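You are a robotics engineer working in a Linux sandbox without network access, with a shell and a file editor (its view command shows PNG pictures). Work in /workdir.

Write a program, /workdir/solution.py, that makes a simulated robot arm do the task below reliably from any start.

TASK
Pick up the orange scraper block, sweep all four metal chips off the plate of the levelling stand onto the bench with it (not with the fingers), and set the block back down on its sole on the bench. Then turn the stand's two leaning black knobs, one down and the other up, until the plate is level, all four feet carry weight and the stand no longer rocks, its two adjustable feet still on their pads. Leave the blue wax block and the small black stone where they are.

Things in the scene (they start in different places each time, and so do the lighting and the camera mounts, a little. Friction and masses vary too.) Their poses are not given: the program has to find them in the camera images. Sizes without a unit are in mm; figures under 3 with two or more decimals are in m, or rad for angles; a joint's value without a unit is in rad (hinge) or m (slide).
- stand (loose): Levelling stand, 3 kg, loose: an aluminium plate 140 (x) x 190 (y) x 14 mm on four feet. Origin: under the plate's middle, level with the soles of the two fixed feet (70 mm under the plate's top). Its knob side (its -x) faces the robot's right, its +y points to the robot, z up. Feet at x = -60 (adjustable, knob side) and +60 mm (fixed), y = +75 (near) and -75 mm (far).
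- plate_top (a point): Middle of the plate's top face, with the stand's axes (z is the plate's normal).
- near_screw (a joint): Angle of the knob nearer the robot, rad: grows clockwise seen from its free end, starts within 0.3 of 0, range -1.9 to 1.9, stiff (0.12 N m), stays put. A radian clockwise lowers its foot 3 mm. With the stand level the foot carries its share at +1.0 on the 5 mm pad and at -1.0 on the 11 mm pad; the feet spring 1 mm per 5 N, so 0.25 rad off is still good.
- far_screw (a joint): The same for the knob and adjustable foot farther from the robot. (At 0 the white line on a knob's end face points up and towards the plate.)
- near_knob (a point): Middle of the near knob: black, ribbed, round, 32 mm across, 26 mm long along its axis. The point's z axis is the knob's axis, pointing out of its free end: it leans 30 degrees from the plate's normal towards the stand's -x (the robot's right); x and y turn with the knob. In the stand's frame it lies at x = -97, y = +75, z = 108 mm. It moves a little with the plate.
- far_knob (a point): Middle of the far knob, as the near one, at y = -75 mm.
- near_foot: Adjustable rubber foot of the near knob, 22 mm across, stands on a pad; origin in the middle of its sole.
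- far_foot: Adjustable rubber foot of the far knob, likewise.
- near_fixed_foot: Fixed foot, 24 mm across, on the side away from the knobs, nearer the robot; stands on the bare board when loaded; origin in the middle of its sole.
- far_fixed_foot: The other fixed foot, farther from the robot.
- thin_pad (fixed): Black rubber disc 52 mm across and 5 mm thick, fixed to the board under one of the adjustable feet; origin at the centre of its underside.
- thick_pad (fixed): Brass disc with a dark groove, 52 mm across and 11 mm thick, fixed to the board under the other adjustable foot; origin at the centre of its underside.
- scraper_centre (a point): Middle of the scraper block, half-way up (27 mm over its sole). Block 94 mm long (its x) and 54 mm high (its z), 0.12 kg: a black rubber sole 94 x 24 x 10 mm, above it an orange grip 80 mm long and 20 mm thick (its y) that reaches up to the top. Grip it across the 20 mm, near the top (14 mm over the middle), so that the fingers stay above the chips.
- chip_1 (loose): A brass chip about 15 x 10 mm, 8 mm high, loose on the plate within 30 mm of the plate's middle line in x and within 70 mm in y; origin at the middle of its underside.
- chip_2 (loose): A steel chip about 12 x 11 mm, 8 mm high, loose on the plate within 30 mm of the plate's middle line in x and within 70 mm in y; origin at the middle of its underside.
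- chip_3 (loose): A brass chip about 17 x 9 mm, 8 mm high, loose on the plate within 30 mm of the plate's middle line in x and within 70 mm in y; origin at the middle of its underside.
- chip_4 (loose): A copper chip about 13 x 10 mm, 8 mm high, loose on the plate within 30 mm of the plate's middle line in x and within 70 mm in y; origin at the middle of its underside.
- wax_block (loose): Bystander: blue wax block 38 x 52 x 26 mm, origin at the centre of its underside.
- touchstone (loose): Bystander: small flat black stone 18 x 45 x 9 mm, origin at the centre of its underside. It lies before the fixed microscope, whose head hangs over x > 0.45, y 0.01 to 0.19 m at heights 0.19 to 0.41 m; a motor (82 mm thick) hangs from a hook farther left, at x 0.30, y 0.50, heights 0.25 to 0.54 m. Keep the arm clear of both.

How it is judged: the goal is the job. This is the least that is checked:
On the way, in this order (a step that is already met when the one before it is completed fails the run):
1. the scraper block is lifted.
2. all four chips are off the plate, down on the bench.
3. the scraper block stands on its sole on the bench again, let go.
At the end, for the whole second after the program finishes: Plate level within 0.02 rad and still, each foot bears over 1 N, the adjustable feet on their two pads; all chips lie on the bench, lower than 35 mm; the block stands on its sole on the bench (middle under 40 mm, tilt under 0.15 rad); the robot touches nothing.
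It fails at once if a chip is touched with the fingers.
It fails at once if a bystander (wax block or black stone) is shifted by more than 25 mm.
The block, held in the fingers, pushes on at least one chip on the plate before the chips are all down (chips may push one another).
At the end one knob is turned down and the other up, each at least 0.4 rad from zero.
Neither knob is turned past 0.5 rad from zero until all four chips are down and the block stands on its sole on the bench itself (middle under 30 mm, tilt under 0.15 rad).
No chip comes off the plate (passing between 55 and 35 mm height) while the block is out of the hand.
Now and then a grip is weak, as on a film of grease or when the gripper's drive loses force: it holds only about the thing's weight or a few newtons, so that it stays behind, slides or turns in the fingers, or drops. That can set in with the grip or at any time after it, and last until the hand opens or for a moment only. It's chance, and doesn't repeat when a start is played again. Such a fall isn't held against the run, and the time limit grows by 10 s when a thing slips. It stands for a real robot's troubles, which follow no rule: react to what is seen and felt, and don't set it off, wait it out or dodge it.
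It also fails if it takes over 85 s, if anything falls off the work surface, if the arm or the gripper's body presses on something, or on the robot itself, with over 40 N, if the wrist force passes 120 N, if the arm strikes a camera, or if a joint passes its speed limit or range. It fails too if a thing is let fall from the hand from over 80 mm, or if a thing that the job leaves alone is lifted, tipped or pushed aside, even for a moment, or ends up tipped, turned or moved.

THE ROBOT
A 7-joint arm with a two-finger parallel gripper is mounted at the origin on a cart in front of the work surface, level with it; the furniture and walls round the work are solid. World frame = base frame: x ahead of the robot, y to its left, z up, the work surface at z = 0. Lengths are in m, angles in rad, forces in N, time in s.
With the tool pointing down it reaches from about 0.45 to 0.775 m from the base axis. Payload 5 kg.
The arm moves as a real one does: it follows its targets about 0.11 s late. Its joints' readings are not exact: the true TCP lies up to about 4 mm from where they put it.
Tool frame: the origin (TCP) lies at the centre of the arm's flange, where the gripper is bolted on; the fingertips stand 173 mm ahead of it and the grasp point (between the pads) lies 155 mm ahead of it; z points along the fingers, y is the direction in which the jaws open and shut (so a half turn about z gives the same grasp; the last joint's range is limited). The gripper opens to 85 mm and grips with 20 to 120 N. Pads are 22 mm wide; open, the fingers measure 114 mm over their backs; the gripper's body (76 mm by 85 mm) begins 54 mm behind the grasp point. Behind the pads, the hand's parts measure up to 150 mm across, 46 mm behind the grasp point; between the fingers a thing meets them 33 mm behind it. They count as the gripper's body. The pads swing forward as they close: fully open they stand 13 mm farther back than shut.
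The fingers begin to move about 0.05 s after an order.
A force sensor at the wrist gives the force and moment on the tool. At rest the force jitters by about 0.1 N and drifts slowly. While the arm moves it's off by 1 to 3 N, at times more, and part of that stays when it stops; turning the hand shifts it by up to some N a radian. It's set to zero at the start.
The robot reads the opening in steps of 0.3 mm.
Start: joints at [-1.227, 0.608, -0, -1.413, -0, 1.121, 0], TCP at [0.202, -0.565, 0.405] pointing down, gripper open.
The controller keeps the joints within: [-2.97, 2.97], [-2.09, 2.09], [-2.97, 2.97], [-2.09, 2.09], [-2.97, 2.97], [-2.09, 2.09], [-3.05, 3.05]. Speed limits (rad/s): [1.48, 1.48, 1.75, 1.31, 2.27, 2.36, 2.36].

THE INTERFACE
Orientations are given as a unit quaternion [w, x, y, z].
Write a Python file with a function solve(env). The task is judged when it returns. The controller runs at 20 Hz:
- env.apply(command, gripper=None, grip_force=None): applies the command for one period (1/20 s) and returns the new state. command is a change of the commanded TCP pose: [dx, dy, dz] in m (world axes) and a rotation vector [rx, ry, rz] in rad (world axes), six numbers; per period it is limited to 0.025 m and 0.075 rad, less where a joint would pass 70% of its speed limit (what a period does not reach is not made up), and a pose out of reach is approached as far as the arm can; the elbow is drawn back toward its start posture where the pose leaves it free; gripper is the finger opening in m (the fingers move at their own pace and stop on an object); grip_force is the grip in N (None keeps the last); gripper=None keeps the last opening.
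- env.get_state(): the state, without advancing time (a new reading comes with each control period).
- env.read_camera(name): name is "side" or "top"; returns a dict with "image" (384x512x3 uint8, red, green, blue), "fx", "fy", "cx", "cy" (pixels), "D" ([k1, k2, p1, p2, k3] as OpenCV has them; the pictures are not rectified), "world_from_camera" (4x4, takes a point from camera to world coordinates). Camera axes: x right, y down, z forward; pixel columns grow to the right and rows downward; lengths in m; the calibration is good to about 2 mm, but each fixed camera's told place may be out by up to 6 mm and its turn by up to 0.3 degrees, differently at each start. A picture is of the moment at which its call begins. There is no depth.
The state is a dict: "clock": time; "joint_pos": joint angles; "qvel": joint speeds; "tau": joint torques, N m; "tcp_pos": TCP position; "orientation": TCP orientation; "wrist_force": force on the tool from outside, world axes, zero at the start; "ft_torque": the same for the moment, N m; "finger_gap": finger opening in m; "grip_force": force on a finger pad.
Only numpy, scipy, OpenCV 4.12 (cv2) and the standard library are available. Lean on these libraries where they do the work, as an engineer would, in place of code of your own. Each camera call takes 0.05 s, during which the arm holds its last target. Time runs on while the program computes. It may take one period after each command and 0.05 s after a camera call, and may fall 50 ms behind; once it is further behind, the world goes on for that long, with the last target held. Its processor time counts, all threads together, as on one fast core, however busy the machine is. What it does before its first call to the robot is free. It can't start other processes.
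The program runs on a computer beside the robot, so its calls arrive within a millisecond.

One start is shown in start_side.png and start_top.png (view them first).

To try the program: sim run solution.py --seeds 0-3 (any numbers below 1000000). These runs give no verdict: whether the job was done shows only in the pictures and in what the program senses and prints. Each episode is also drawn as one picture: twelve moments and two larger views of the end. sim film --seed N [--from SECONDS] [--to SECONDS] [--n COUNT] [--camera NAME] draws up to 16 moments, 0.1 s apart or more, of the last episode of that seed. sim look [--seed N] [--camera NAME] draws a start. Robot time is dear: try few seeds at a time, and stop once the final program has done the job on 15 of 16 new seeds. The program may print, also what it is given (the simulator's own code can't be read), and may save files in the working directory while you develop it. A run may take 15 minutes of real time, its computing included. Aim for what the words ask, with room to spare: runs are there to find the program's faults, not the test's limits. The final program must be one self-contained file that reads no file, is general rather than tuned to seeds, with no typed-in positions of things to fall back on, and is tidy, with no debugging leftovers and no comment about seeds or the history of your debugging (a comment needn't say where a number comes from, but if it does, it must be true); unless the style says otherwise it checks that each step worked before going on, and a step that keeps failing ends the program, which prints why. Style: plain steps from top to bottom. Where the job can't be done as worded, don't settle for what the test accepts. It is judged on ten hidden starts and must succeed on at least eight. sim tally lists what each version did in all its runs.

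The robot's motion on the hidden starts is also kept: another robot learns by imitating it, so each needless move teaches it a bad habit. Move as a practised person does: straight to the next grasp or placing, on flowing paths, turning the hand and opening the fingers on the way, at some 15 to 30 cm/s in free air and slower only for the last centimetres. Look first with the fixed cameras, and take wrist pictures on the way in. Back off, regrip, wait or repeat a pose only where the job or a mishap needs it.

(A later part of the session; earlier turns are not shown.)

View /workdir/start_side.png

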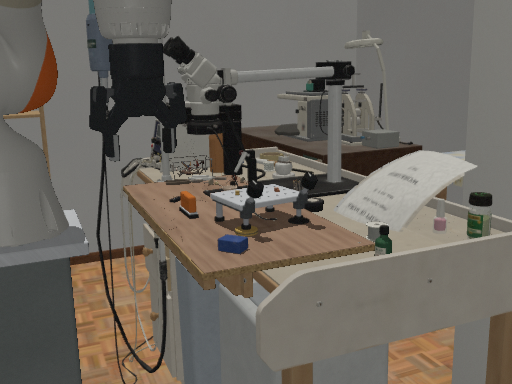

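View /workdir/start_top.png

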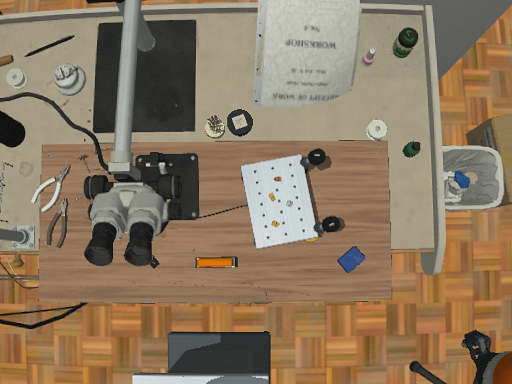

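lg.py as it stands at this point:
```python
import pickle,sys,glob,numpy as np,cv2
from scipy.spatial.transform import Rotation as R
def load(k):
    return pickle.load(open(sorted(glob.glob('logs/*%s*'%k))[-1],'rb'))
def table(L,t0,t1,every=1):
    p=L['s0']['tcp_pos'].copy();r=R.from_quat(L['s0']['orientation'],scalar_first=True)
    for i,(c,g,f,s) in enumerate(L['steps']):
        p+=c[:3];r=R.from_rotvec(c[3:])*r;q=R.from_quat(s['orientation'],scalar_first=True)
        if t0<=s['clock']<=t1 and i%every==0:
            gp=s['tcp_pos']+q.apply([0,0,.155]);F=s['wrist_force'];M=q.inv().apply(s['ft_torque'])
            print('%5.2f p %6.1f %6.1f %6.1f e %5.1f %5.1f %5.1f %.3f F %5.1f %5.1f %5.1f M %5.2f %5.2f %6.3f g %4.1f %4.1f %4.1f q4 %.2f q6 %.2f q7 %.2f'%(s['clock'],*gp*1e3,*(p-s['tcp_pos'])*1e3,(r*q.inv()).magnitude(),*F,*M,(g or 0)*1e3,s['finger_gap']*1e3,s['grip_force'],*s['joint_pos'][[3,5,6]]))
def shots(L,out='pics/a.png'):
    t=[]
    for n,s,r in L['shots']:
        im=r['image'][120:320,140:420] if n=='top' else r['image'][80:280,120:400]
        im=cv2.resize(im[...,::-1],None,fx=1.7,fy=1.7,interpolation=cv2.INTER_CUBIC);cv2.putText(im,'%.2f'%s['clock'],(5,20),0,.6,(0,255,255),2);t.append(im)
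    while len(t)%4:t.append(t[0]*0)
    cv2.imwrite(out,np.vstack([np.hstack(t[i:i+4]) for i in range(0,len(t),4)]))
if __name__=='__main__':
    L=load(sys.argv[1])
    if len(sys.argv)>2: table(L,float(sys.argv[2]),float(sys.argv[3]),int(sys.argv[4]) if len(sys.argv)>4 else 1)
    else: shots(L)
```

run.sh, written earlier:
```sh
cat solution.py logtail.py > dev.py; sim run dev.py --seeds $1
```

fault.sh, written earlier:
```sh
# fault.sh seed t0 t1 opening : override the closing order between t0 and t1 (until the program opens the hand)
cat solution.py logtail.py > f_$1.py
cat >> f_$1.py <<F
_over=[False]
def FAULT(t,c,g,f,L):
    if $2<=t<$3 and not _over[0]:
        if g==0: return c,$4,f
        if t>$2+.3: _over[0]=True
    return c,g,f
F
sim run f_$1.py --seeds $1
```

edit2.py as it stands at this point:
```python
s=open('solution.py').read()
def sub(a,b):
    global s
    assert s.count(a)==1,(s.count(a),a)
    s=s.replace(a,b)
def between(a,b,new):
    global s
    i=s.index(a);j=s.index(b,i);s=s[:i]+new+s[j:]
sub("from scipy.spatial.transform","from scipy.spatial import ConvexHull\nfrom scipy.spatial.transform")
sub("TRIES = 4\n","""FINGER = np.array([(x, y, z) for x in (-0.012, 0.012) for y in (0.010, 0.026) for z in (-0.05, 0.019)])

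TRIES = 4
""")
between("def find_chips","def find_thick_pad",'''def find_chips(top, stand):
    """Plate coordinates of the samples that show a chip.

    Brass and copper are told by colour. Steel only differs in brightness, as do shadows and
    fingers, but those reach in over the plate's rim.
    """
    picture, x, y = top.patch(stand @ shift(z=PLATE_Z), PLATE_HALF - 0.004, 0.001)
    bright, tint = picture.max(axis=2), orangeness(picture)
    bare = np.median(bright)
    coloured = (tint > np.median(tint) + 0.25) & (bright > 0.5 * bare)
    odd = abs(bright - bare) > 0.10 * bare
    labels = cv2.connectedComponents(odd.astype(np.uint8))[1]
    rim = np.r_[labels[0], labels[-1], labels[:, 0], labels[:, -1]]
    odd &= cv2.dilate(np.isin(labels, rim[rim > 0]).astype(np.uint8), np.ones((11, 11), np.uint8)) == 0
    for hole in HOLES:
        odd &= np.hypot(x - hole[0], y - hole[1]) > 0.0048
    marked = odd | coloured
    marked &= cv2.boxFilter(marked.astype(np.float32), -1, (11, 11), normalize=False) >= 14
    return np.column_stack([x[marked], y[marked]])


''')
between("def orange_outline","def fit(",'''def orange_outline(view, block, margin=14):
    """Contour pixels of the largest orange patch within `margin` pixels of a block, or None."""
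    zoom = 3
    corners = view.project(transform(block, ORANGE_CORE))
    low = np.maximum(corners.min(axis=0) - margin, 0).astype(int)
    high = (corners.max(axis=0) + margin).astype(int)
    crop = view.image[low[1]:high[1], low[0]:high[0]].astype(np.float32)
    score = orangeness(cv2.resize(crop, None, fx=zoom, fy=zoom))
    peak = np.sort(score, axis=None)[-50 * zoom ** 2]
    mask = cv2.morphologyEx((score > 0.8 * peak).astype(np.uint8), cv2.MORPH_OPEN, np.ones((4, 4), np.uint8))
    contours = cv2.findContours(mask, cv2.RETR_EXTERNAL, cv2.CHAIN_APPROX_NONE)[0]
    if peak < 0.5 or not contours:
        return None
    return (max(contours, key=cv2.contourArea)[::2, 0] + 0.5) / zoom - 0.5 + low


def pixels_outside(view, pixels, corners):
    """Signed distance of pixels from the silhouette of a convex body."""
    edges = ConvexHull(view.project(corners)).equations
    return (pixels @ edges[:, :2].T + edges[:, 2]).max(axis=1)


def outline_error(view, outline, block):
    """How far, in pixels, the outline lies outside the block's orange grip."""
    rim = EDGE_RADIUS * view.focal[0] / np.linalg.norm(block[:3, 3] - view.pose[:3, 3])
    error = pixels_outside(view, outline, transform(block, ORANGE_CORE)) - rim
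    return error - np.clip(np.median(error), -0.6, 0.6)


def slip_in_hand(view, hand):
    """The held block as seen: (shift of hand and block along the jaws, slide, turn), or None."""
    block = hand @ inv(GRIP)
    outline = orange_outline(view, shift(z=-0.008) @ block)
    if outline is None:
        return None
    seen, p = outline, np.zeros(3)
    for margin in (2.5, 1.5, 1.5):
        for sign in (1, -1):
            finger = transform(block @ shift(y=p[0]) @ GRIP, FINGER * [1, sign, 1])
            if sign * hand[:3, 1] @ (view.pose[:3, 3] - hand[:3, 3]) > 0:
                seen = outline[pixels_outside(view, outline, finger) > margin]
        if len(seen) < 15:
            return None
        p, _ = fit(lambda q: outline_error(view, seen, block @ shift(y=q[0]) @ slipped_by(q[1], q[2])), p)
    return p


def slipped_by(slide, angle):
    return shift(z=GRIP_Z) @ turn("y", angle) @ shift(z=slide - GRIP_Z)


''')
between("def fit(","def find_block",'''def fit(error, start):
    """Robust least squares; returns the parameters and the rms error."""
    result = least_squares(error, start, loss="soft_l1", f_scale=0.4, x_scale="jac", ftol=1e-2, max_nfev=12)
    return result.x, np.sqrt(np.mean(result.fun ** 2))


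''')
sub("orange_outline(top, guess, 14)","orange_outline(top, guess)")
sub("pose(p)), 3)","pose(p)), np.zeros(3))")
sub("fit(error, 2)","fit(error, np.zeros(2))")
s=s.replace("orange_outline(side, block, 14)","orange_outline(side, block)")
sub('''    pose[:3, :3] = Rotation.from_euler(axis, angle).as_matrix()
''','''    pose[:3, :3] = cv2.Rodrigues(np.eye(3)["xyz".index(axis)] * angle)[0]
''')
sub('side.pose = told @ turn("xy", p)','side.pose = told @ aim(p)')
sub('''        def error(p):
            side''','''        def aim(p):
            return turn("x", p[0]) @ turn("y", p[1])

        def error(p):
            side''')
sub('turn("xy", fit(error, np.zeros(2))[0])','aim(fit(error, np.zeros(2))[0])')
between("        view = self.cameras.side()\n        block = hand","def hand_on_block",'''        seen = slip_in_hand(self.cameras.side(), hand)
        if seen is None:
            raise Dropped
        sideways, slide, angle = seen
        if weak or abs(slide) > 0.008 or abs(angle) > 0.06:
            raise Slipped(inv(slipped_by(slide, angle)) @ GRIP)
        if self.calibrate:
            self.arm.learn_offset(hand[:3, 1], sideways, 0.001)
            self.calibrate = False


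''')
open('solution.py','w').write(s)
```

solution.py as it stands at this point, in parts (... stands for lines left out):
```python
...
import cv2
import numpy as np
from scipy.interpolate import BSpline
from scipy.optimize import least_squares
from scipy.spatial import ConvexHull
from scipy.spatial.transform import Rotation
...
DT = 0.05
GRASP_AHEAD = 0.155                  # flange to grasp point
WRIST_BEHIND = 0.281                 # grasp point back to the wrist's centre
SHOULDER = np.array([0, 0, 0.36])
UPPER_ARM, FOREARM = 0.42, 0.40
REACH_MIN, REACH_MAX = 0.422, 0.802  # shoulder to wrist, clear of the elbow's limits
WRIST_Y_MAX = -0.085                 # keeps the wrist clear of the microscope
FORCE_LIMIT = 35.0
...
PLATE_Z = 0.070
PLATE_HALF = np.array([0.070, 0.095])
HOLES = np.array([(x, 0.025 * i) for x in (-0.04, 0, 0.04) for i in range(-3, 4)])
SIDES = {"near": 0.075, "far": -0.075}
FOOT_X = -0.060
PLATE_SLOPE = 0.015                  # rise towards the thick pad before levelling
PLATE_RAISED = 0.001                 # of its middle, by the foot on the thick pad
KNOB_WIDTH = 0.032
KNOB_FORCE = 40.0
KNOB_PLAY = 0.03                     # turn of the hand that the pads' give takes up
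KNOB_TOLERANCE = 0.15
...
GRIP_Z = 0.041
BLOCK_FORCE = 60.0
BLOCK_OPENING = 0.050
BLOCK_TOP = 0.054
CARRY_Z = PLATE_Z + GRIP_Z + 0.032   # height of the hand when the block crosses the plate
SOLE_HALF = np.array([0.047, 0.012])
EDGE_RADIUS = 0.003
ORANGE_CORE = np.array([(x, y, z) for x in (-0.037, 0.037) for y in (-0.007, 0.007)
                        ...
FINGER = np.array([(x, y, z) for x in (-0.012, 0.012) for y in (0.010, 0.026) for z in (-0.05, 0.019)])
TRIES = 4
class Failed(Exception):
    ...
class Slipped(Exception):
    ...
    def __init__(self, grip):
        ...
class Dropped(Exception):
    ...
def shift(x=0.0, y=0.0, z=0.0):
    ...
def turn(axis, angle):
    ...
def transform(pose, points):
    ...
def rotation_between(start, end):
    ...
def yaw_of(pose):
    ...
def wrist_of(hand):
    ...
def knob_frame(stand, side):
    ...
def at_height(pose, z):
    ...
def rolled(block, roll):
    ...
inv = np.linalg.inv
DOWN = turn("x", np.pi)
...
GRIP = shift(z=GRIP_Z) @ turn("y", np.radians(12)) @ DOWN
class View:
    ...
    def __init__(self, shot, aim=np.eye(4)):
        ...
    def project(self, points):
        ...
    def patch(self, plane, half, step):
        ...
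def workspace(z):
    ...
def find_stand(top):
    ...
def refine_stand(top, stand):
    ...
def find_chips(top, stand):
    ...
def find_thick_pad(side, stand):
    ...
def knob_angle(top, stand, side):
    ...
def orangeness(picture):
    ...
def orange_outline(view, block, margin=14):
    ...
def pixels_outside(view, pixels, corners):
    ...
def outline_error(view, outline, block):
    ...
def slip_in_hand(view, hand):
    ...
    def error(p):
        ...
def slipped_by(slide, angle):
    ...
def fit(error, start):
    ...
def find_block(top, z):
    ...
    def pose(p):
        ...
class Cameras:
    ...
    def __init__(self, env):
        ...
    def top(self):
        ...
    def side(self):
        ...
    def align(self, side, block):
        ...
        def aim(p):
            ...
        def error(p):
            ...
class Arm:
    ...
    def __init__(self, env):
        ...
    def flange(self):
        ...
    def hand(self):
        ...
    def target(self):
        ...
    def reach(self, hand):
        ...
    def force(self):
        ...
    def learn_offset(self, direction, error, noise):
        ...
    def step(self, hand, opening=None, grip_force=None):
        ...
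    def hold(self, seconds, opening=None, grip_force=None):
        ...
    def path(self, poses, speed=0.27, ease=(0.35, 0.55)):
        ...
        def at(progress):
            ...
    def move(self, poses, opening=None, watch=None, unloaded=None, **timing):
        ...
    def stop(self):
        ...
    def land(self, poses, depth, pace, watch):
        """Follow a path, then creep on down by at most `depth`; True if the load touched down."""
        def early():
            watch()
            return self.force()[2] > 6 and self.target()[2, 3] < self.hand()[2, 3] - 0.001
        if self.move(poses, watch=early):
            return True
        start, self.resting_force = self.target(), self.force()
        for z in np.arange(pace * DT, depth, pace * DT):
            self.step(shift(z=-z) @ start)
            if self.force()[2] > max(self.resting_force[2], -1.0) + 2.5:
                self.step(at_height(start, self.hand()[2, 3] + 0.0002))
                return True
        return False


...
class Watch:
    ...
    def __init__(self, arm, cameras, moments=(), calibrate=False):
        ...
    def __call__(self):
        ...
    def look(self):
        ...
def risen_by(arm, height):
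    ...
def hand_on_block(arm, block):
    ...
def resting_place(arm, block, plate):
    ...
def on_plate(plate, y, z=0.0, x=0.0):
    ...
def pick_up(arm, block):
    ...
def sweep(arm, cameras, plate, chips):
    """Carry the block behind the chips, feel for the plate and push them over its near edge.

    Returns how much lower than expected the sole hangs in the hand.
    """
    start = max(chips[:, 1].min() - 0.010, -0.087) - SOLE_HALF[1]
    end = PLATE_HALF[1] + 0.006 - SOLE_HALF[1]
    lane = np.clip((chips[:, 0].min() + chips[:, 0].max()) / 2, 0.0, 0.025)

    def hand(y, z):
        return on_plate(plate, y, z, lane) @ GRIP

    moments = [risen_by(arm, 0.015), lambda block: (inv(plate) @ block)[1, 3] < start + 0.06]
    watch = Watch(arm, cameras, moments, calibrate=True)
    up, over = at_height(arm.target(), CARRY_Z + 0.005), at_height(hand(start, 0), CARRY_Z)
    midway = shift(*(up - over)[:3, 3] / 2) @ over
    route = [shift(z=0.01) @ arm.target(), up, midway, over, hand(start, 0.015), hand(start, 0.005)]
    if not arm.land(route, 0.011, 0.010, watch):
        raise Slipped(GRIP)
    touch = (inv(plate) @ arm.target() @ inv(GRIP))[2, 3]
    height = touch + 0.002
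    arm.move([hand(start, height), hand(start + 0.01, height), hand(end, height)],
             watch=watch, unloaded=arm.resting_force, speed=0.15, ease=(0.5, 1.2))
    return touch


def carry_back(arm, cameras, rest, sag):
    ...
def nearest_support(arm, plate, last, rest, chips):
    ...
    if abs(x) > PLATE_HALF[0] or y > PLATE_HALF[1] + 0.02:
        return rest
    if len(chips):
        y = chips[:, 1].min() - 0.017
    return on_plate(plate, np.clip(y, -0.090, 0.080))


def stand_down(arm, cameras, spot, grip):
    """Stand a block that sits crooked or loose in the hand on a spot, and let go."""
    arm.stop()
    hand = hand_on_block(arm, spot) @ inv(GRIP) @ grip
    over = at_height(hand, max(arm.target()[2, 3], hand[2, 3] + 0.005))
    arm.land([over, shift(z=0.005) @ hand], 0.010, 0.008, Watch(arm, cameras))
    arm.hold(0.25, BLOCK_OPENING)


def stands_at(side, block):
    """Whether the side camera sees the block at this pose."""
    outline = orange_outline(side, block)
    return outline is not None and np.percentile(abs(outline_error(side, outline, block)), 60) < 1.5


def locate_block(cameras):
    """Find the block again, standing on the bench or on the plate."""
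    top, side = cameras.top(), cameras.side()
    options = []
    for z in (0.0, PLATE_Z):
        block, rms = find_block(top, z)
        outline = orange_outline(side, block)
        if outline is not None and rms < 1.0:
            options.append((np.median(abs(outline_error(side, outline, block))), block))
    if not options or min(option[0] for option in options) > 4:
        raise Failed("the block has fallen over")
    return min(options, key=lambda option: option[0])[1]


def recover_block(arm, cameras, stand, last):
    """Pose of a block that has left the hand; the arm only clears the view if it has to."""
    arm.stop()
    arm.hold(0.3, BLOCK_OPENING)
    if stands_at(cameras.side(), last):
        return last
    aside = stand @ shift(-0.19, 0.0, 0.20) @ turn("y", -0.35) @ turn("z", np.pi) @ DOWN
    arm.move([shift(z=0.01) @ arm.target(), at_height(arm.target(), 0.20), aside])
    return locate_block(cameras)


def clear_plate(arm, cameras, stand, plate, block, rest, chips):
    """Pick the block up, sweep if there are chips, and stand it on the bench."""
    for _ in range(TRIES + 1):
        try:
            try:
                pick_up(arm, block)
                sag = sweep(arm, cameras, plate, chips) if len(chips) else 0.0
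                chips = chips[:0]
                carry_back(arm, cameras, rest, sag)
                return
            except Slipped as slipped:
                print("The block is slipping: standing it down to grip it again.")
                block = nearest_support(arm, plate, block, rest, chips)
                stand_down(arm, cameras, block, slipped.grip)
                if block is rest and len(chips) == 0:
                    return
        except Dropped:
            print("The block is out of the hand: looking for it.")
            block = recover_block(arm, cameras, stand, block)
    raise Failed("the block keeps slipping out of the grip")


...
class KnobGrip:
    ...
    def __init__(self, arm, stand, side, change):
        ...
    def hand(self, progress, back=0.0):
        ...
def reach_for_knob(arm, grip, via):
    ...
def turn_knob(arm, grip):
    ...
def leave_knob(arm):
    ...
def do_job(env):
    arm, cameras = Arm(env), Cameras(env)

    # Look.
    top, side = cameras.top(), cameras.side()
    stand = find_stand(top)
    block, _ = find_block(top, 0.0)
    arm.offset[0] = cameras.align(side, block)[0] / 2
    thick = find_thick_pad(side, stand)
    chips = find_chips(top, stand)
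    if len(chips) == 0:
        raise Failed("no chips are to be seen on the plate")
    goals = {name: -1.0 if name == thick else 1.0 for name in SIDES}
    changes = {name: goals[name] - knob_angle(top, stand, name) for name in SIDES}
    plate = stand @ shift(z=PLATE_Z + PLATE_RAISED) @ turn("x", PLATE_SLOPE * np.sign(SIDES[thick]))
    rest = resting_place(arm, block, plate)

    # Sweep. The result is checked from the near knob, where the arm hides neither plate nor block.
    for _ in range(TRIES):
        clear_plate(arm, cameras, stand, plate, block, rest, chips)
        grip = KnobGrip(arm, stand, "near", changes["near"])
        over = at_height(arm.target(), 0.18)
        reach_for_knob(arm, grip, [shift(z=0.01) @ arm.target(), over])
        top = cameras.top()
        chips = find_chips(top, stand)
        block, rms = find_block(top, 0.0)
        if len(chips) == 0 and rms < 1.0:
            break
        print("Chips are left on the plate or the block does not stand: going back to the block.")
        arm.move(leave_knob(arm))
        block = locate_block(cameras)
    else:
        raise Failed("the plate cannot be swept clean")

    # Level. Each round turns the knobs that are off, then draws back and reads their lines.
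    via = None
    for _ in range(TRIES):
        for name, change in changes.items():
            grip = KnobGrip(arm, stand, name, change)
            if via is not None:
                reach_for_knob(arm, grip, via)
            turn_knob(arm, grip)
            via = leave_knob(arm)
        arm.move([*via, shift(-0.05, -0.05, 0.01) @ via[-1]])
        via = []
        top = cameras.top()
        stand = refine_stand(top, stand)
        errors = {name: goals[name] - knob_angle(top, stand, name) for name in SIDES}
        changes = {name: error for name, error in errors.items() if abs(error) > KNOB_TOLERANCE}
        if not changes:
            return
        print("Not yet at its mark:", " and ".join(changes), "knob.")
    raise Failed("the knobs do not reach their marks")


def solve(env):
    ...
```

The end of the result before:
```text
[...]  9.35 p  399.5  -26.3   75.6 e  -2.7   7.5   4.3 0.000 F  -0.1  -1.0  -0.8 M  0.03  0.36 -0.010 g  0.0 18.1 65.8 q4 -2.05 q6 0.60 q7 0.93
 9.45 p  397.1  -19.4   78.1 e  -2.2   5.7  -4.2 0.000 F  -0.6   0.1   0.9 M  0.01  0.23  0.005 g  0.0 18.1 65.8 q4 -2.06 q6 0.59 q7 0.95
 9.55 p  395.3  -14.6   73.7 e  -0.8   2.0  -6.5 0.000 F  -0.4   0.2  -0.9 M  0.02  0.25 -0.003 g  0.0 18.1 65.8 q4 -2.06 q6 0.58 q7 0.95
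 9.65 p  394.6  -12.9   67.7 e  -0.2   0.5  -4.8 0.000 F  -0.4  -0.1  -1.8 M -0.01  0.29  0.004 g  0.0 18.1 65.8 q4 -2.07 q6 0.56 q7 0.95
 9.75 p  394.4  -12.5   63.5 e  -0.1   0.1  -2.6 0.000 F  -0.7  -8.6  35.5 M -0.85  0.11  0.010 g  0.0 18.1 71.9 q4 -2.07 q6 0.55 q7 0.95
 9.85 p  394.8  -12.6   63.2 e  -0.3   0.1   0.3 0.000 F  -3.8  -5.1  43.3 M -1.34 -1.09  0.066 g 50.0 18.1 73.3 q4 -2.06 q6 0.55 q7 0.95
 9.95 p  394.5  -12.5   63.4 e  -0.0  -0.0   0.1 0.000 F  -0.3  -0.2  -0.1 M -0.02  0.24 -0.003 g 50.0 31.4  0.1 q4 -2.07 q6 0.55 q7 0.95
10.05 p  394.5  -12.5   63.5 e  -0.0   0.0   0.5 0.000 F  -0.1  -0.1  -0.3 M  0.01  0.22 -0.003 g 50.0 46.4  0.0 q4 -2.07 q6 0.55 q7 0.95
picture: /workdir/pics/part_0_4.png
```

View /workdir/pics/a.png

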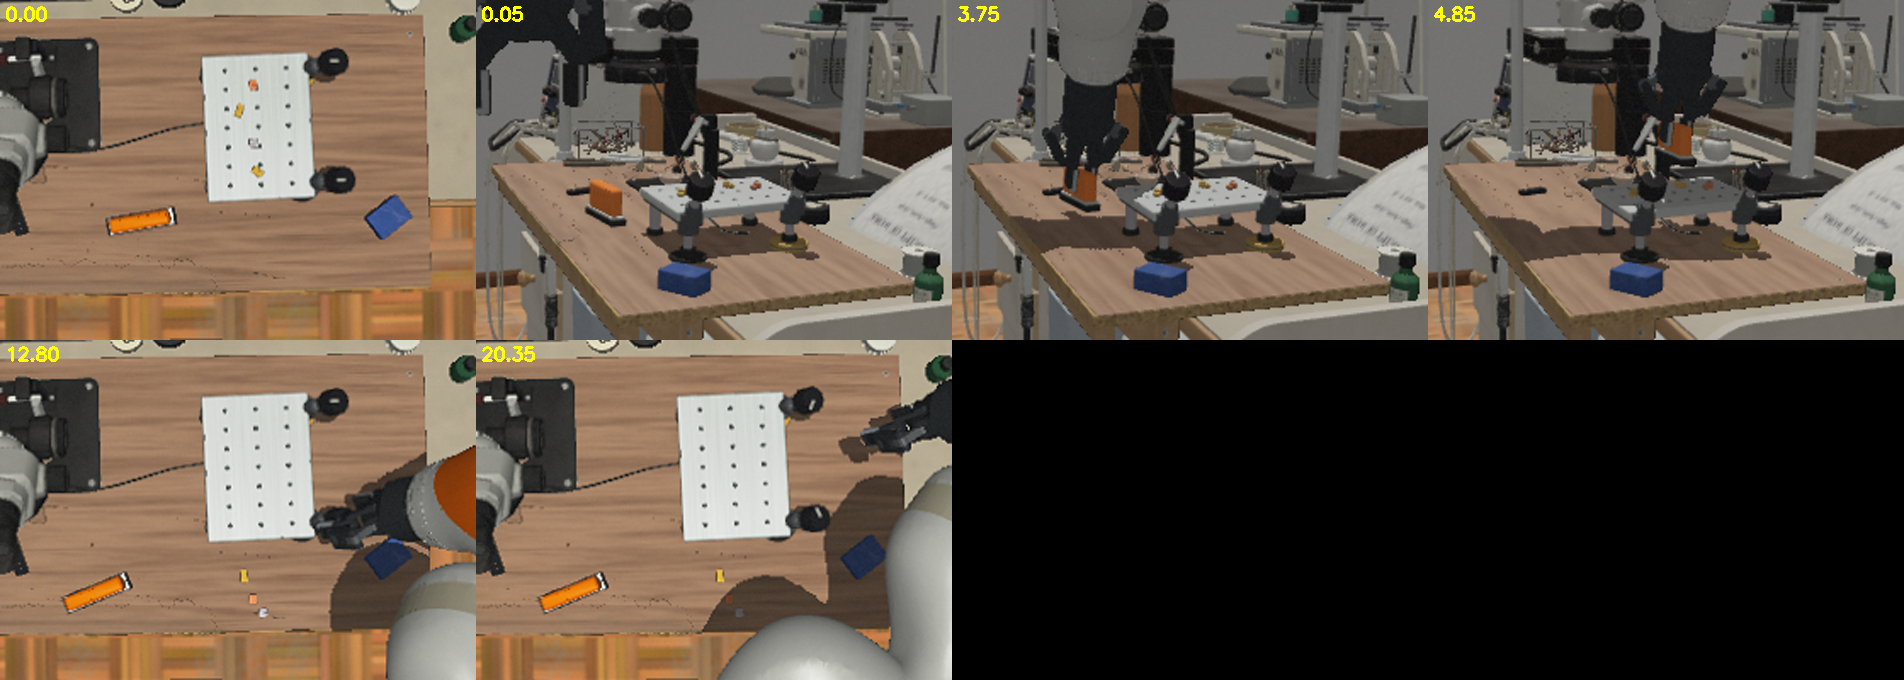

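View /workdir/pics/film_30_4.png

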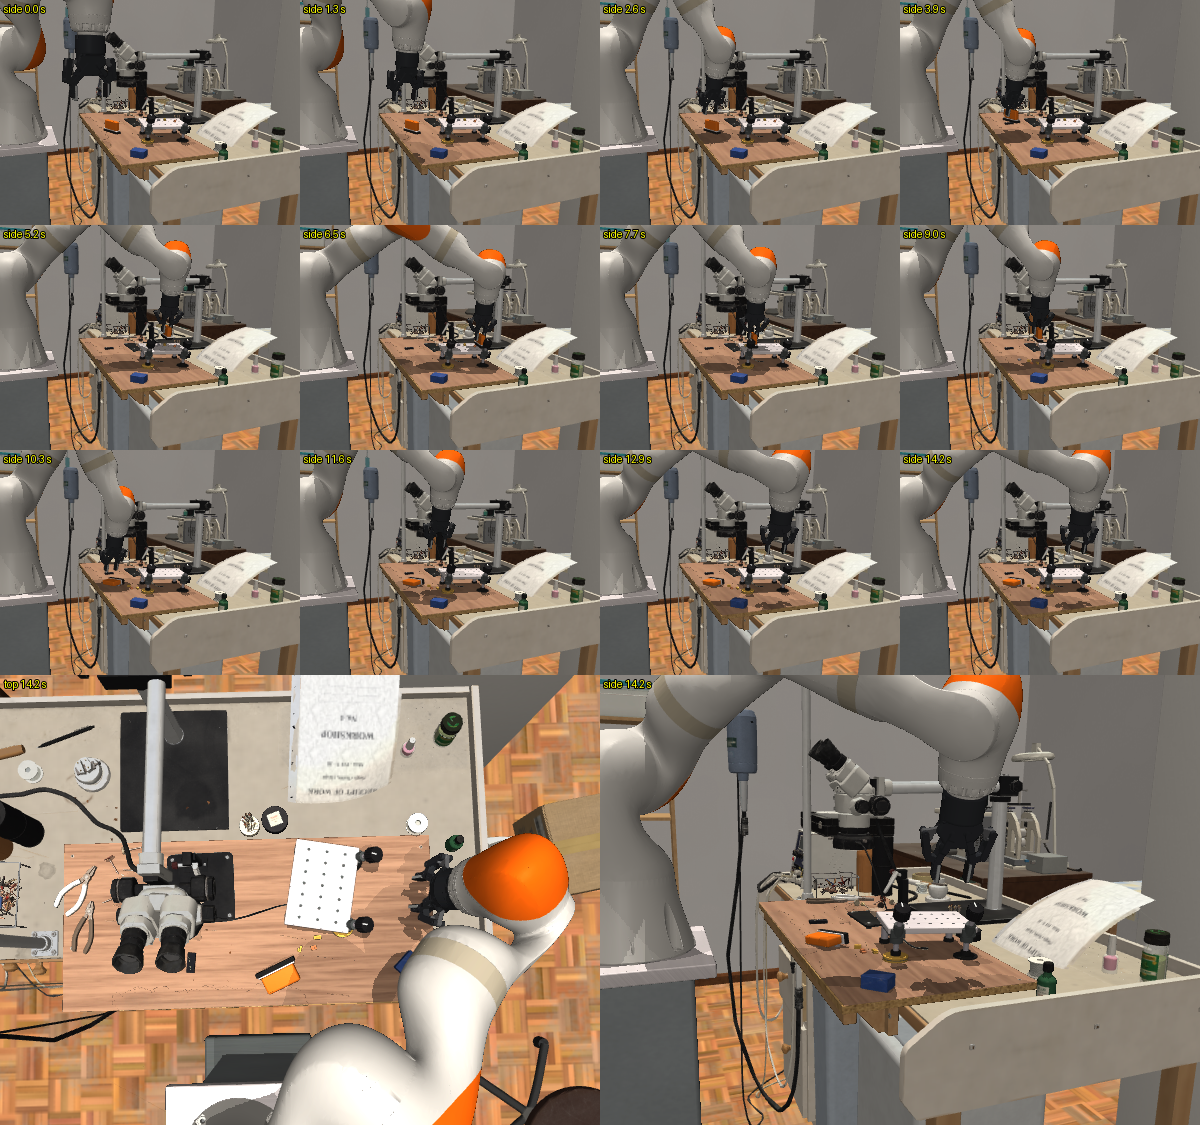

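```bash
cd /workdir; cat > edit5.py <<'E'
exec(open('edit2.py').read().split('sub("from scipy')[0])
sub('''    height = touch + 0.002
''','''    if touch > 0.007:
        raise Slipped(shift(z=touch) @ GRIP)
    height = touch + 0.002
''')
between("def stand_down","def stands_at",'''def stand_down(arm, cameras, spot, grip):
    """Stand a block that sits crooked or loose in the hand on a spot, and let go."""
    arm.stop()
    hand, route = hand_on_block(arm, spot) @ inv(GRIP) @ grip, []
    if np.linalg.norm((hand - arm.target())[:2, 3]) > 0.015:
        z = max(arm.target()[2, 3], hand[2, 3] + 0.025)
        route = [at_height(arm.target(), z), at_height(hand, z), shift(z=0.015) @ hand]
    arm.land([*route, shift(z=0.004) @ hand], 0.008, 0.008, Watch(arm, cameras))
    arm.hold(0.25, BLOCK_OPENING)


''')
between("def locate_block","def clear_plate",'''def locate_block(top, side):
    """Find the block again, standing on the bench or on the plate."""
    options = []
    for z in (0.0, PLATE_Z):
        block, rms = find_block(top, z)
        outline = orange_outline(side, block)
        if outline is not None and rms < 1.0:
            options.append((np.median(abs(outline_error(side, outline, block))), block))
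    if not options or min(option[0] for option in options) > 4:
        raise Failed("the block has fallen over, and this program cannot stand it up again")
    return min(options, key=lambda option: option[0])[1]


def step_aside(arm, stand):
    """Rise and go to the right of the stand, where the arm hides nothing from the cameras."""
    aside = stand @ shift(-0.17, 0.0, 0.20) @ turn("y", -0.35) @ turn("z", np.pi) @ DOWN
    arm.move([shift(z=0.01) @ arm.target(), at_height(arm.target(), 0.20), aside])


''')
sub('''            block = recover_block(arm, cameras, stand, block)
''','''            arm.stop()
            arm.hold(0.3, BLOCK_OPENING)
            if not stands_at(cameras.side(), block):
                step_aside(arm, stand)
                top = cameras.top()
                block, chips = locate_block(top, cameras.side()), find_chips(top, stand)
''')
sub("block = locate_block(cameras)","block = locate_block(top, cameras.side())")
sub('''        if self.move(poses, watch=early):
            return True
''','''        if self.move(poses, watch=early):
            self.step(shift(z=0.001) @ self.target())
            return True
''')
open('solution.py','w').write(s)
E
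python3 edit5.py
cat > mg.py <<'E'
from lg import *
from solution import *
seen=set()
for f in sorted(glob.glob('logs/*.pkl'))[::-1]:
    k=f[-8:-4]
    if k in seen: continue
    seen.add(k);L=pickle.load(open(f,'rb'));top=View(L['shots'][0][2]);side=View(L['shots'][1][2]);st=find_stand(top);b,_=find_block(top,0);Cameras(None).align(side,b)
    a=orangeness(top.patch(b@shift(z=.054),(.03,.005),.002)[0]);s=orangeness(side.patch(b@shift(z=.035),(.003,.003),.002)[0])
    Y=[]
    for n,fy in SIDES.items():
        p,x,y=side.patch(st@shift(FOOT_X,fy,.008),(.026,.026),.002);Y.append(round(np.percentile((p[...,1]-p[...,2])[np.hypot(x,y)<.022],60)))
    print(k,'top %.2f side %.2f'%(np.percentile(a,10),np.median(s)),Y)
E
python3 mg.py
(sh fault.sh 3 4.9 5.3 0.023 > o2 & sh fault.sh 7 14.0 15.0 0.034 > o3 & sh fault.sh 8 4.55 5.3 0.03 > o4 & sh run.sh 9 >o1; wait); cat o1 o2 o3 o4
```

```text
9c35 top 0.90 side 0.68 [0, 40]
2069 top 0.83 side 0.70 [2, 48]
cc81 top 0.84 side 0.67 [2, 34]
d9ce top 0.81 side 0.61 [42, 5]
19d9 top 0.84 side 0.61 [31, 7]
013c top 0.87 side 0.67 [42, 6]
a96f top 0.77 side 0.69 [0, 44]
ac49 top 0.89 side 0.69 [2, 36]
29a8 top 0.83 side 0.57 [36, 6]
9edb top 0.75 side 0.59 [43, 5]
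7de3 top 0.89 side 0.57 [33, 5]
fc3a top 0.90 side 0.67 [40, 2]
seed 9: ran (22.4 s)
  peaks (forces smoothed over 0.04 s; joint_speed as a share of its limit): {'wrist_N': 17.5, 'joint_speed': 0.55}
  printed:
    Done: the plate is swept and both knobs are at their marks.
    maxF at 10.70; q4 -2.07..-0.46; track err 1.9
    0.0 find_stand [ 0.583 -0.208] 6 | 0.0 find_block [ 0.396 -0.054  0.   ] -92 rms 0.30 | 0.0 find_chips 748 | 0.0 knob_angle near -0.28 | 0.0 knob_angle far -0.27 | 3.8 slip_in_hand [-1.6 -1.9 22.7] | 3.8 learn_offset -1.6 -> [-3.9 -0.  -0. ] | 5.2 slip_in_hand [ 0.9 -2.  12.3] | 6.4 land True 70.5 | 8.5 sweep sag 1.2 slope 0.015 | 8.8 slip_in_hand [ 0.2 -1.9 34. ] | 10.7 land True 0.6 | 13.6 find_chips 0 | 13.6 find_block [ 0.402 -0.034  0.   ] -70 rms 0.25 | 14.3 learn_offset 4.4 -> [-4.2 -4.8 -0.6] | 18.1 learn_offset 0.4 -> [-4.  -5.1 -0.7] | 21.1 knob_angle near -0.97 | 21.1 knob_angle far 0.91
    log logs/1799223228_9edb.pkl
seed 9 drawn, picture: /workdir/pics/film_34_9.png
1 run
seed 3: ran (11.1 s)
  peaks (forces smoothed over 0.04 s; joint_speed as a share of its limit): {'wrist_N': 53.61, 'joint_speed': 0.52}
  printed:
    The block is slipping: standing it down to grip it again.
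    The block is out of the hand: looking for it.
    Stopped: the block has fallen over, and this program cannot stand it up again
    WEAK 5.75 7.95 4
    maxF at 5.40; q4 -2.00..-0.89; track err 2.0
    0.0 find_stand [ 0.538 -0.218] 2 | 0.0 find_block [ 0.417 -0.062  0.   ] -81 rms 0.25 | 0.0 find_chips 704 | 0.0 knob_angle near 0.00 | 0.0 knob_angle far -0.05 | 3.8 slip_in_hand [ -3.8  -0.7 -14.1] | 3.8 learn_offset -3.8 -> [ 4.7  0.6 -0. ] | 4.8 slip_in_hand [-1.4 -0.6 -7.6] | 5.5 land True 91.7 | 6.8 land True 93.9 | 9.7 find_block [ 0.627 -0.196  0.   ] -99 rms 1.76 | 9.7 find_block [ 0.616 -0.191  0.07 ] -98 rms 1.72
    log logs/1799223218_cc81.pkl
seed 3 drawn, picture: /workdir/pics/film_31_3.png
1 run
seed 7: ran (26.35 s)
  peaks (forces smoothed over 0.04 s; joint_speed as a share of its limit): {'wrist_N': 18.1, 'joint_speed': 0.55}
  printed:
    Not yet at its mark: near knob.
    Done: the plate is swept and both knobs are at their marks.
    maxF at 3.25; q4 -2.05..-0.74; track err 2.1
    0.0 find_stand [ 0.567 -0.176] -6 | 0.0 find_block [ 0.409 -0.051  0.   ] -118 rms 0.23 | 0.0 find_chips 765 | 0.0 knob_angle near -0.12 | 0.0 knob_angle far -0.14 | 3.8 slip_in_hand [-4.1 -0.7 13.1] | 3.8 learn_offset -4.1 -> [ 1.  -1.9 -0.1] | 5.0 slip_in_hand [-1.7 -1.8 -8.6] | 6.3 land True 70.0 | 8.4 sweep sag 0.8 slope 0.015 | 8.7 slip_in_hand [-1.5 -0.6 22.3] | 10.4 land True 0.5 | 12.8 find_chips 0 | 12.8 find_block [ 0.397 -0.03   0.   ] -69 rms 0.29 | 13.7 learn_offset 1.8 -> [ 0.1 -3.5 -0.3] | 17.6 learn_offset 0.4 -> [ 0.4 -3.7 -0.4] | 20.4 knob_angle near -0.17 | 20.4 knob_angle far 1.01 | 22.4 learn_offset -0.9 -> [ 1.  -3.2 -0.2] | 25.0 knob_angle near -1.05 | 25.0 knob_angle far 1.02
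    log logs/1799223226_013c.pkl
seed 7 drawn, picture: /workdir/pics/film_32_7.png
1 run
seed 8: ran (8.4 s)
  peaks (forces smoothed over 0.04 s; joint_speed as a share of its limit): {'wrist_N': 17.15, 'joint_speed': 0.52}
  printed:
    The block is out of the hand: looking for it.
    Stopped: the block is not to be seen
    maxF at 3.35; q4 -2.06..-0.90; track err 1.7
    0.0 find_stand [ 0.551 -0.174] 7 | 0.0 find_block [ 0.404 -0.047  0.   ] -111 rms 0.28 | 0.0 find_chips 707 | 0.0 knob_angle near -0.12 | 0.0 knob_angle far -0.15 | 3.8 slip_in_hand [-1.2 -1.6 16.4] | 3.8 learn_offset -1.2 -> [ 3.4 -0.4 -0. ] | 5.0 slip_in_hand None
    log logs/1799223218_19d9.pkl
seed 8 drawn, picture: /workdir/pics/film_33_8.png
1 run
```

```bash
cd /workdir; python3 lg.py 1799223218_cc81; cp pics/a.png pics/b.png; python3 lg.py 1799223218_19d9; python3 -c "
import cv2,numpy as np;cv2.imwrite('pics/a.png',np.vstack([cv2.imread('pics/b.png'),cv2.imread('pics/a.png')]))"; python3 lg.py 1799223218_cc81 5.2 8.2 2
```

View /workdir/pics/a.png

```text
 5.25 p  615.7 -194.1  140.7 e  10.5  -7.3  -4.6 0.000 F   0.7  -1.2   0.6 M -0.01  0.18  0.009 g 23.0 23.0  0.8 q4 -1.25 q6 1.09 q7 1.09
 5.35 p  624.2 -199.8  135.0 e   2.2  -1.6 -10.4 0.001 F   4.3   2.0  12.4 M  0.50 -0.92  0.064 g  0.0 23.0 10.8 q4 -1.21 q6 1.10 q7 1.08
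 5.45 p  626.5 -201.1  131.9 e   0.3   0.1  -0.2 0.003 F   0.3   0.1  47.0 M -0.74 -2.08  0.313 g  0.0 20.6 66.5 q4 -1.20 q6 1.10 q7 1.08
 5.55 p  626.5 -200.6  133.2 e   0.1  -0.1  -0.4 0.001 F  -2.7   3.8  26.2 M -1.27 -1.94  0.204 g  0.0 20.2 62.9 q4 -1.20 q6 1.10 q7 1.08
 5.65 p  627.1 -200.7  133.6 e  -0.4  -0.3  -0.8 0.002 F   2.6   1.0  11.1 M  0.33 -0.39  0.060 g  0.0 22.0 20.6 q4 -1.20 q6 1.10 q7 1.09
 5.75 p  626.4 -201.1  133.1 e  -0.5  -1.1   0.1 0.000 F   0.4  -0.2   2.7 M -0.05  0.18 -0.001 g  0.0 24.8  5.6 q4 -1.20 q6 1.10 q7 1.08
 5.85 p  625.9 -202.3  133.3 e  -0.9  -2.3   0.5 0.000 F   0.2   0.5   1.6 M -0.04  0.07  0.019 g  0.0 25.1  4.3 q4 -1.20 q6 1.10 q7 1.08
 5.95 p  625.1 -204.5  134.0 e  -1.1  -3.1   0.7 0.000 F   0.6   3.3   6.0 M  0.02 -0.79  0.095 g  0.0 20.9 55.2 q4 -1.20 q6 1.11 q7 1.08
 6.05 p  624.2 -207.2  134.9 e  -1.2  -3.1   0.6 0.000 F   0.2   2.0   4.1 M  0.05 -0.45  0.066 g  0.0 20.9 54.7 q4 -1.19 q6 1.11 q7 1.08
 6.15 p  623.1 -210.0  135.5 e  -0.9  -2.4   0.6 0.000 F   0.1   0.9   1.1 M  0.04 -0.07  0.024 g  0.0 20.9 54.2 q4 -1.19 q6 1.11 q7 1.07
 6.25 p  622.3 -212.2  136.1 e  -0.6  -1.6   0.4 0.000 F  -0.2   0.3   0.0 M  0.00  0.13  0.028 g  0.0 20.6 53.9 q4 -1.19 q6 1.11 q7 1.07
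 6.35 p  621.8 -213.7  136.4 e  -0.3  -0.8   0.2 0.000 F  -0.1   0.1  -1.7 M  0.00  0.31 -0.002 g  0.0 20.6 53.8 q4 -1.19 q6 1.11 q7 1.07
 6.45 p  621.5 -214.3  136.6 e  -0.1  -0.2   0.1 0.000 F  -0.1  -0.2  -1.2 M  0.01  0.31 -0.012 g  0.0 20.6 53.8 q4 -1.19 q6 1.11 q7 1.07
 6.55 p  621.5 -214.6  136.5 e  -0.0  -0.0  -0.6 0.000 F  -0.1  -0.1  -1.3 M  0.00  0.31  0.003 g  0.0 20.6 53.8 q4 -1.19 q6 1.11 q7 1.07
 6.65 p  621.5 -214.6  135.9 e  -0.0  -0.0  -0.8 0.000 F   0.5   0.2   0.1 M  0.08  0.26 -0.005 g  0.0 20.6 54.2 q4 -1.19 q6 1.11 q7 1.07
 6.75 p  621.6 -214.6  135.2 e  -0.1  -0.0  -0.9 0.000 F   1.7   0.5   2.7 M  0.32  0.09 -0.004 g  0.0 20.6 54.9 q4 -1.19 q6 1.11 q7 1.07
 6.85 p  621.6 -214.6  135.1 e  -0.1  -0.0   0.4 0.000 F   1.1   0.3   2.2 M  0.27  0.07  0.032 g 50.0 20.6 54.9 q4 -1.19 q6 1.11 q7 1.07
 6.95 p  621.5 -214.6  135.4 e  -0.0  -0.0   0.1 0.000 F  -0.3   0.1  -0.3 M -0.01  0.22 -0.005 g 50.0 33.9  0.0 q4 -1.19 q6 1.11 q7 1.07
 7.05 p  621.5 -214.6  135.4 e   0.0  -0.0   0.0 0.000 F  -0.1  -0.0   0.1 M -0.02  0.23 -0.003 g 50.0 48.9  0.0 q4 -1.19 q6 1.11 q7 1.07
 7.15 p  621.5 -214.6  135.1 e   0.0   0.0  -2.9 0.000 F   0.7  -0.3   0.7 M  0.14  0.24 -0.006 g 50.0 49.9  0.4 q4 -1.19 q6 1.11 q7 1.07
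 7.25 p  621.9 -214.7  131.7 e  -0.1   0.1  -8.4 0.001 F   2.1  -0.8   2.8 M  0.43  0.30 -0.001 g 50.0 49.9  1.2 q4 -1.19 q6 1.11 q7 1.07
 7.35 p  621.8 -214.6  123.9 e   0.0   0.0  -7.6 0.000 F   0.8  -0.5  -0.1 M  0.20  0.28  0.009 g 50.0 49.9  0.5 q4 -1.19 q6 1.09 q7 1.06
 7.45 p  621.7 -214.6  117.2 e   0.0  -0.0  -3.7 0.000 F   0.6  -0.2  -0.9 M  0.13  0.29  0.004 g 50.0 49.9  0.4 q4 -1.20 q6 1.08 q7 1.06
 7.55 p  621.7 -214.6  114.0 e   0.0  -0.0  -0.9 0.000 F   0.9  -0.4  -1.1 M  0.15  0.29  0.010 g  0.0 49.9  0.3 q4 -1.20 q6 1.08 q7 1.06
 7.65 p  622.1 -214.6  113.6 e  -0.2  -0.0  -0.4 0.001 F   0.5  -0.1   0.5 M  0.06  0.23  0.006 g  0.0 36.6  0.1 q4 -1.20 q6 1.08 q7 1.06
 7.75 p  621.8 -214.6  113.2 e   0.0   0.0  -0.0 0.000 F  -0.4  -0.1   0.3 M -0.11  0.20 -0.000 g  0.0 21.6  0.3 q4 -1.20 q6 1.08 q7 1.06
 7.85 p  621.8 -214.6  113.2 e   0.0  -0.0  -0.0 0.000 F  -0.0  -0.1   0.0 M -0.04  0.22 -0.004 g  0.0  6.6  0.1 q4 -1.20 q6 1.08 q7 1.06
 7.95 p  621.8 -214.6  113.2 e  -0.0  -0.0   0.0 0.000 F  -0.1  -0.2  -0.1 M -0.02  0.23 -0.004 g  0.0  0.0  0.0 q4 -1.20 q6 1.08 q7 1.06
 8.05 p  621.7 -214.6  113.2 e   0.0   0.0  -0.0 0.000 F   0.2  -0.2   0.1 M  0.03  0.22 -0.002 g 50.0  5.9  0.1 q4 -1.20 q6 1.08 q7 1.06
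 8.15 p  621.8 -214.6  113.2 e  -0.0   0.0  -0.0 0.000 F   0.5  -0.2   0.5 M  0.09  0.20 -0.001 g 50.0 20.9  0.3 q4 -1.20 q6 1.08 q7 1.06
```

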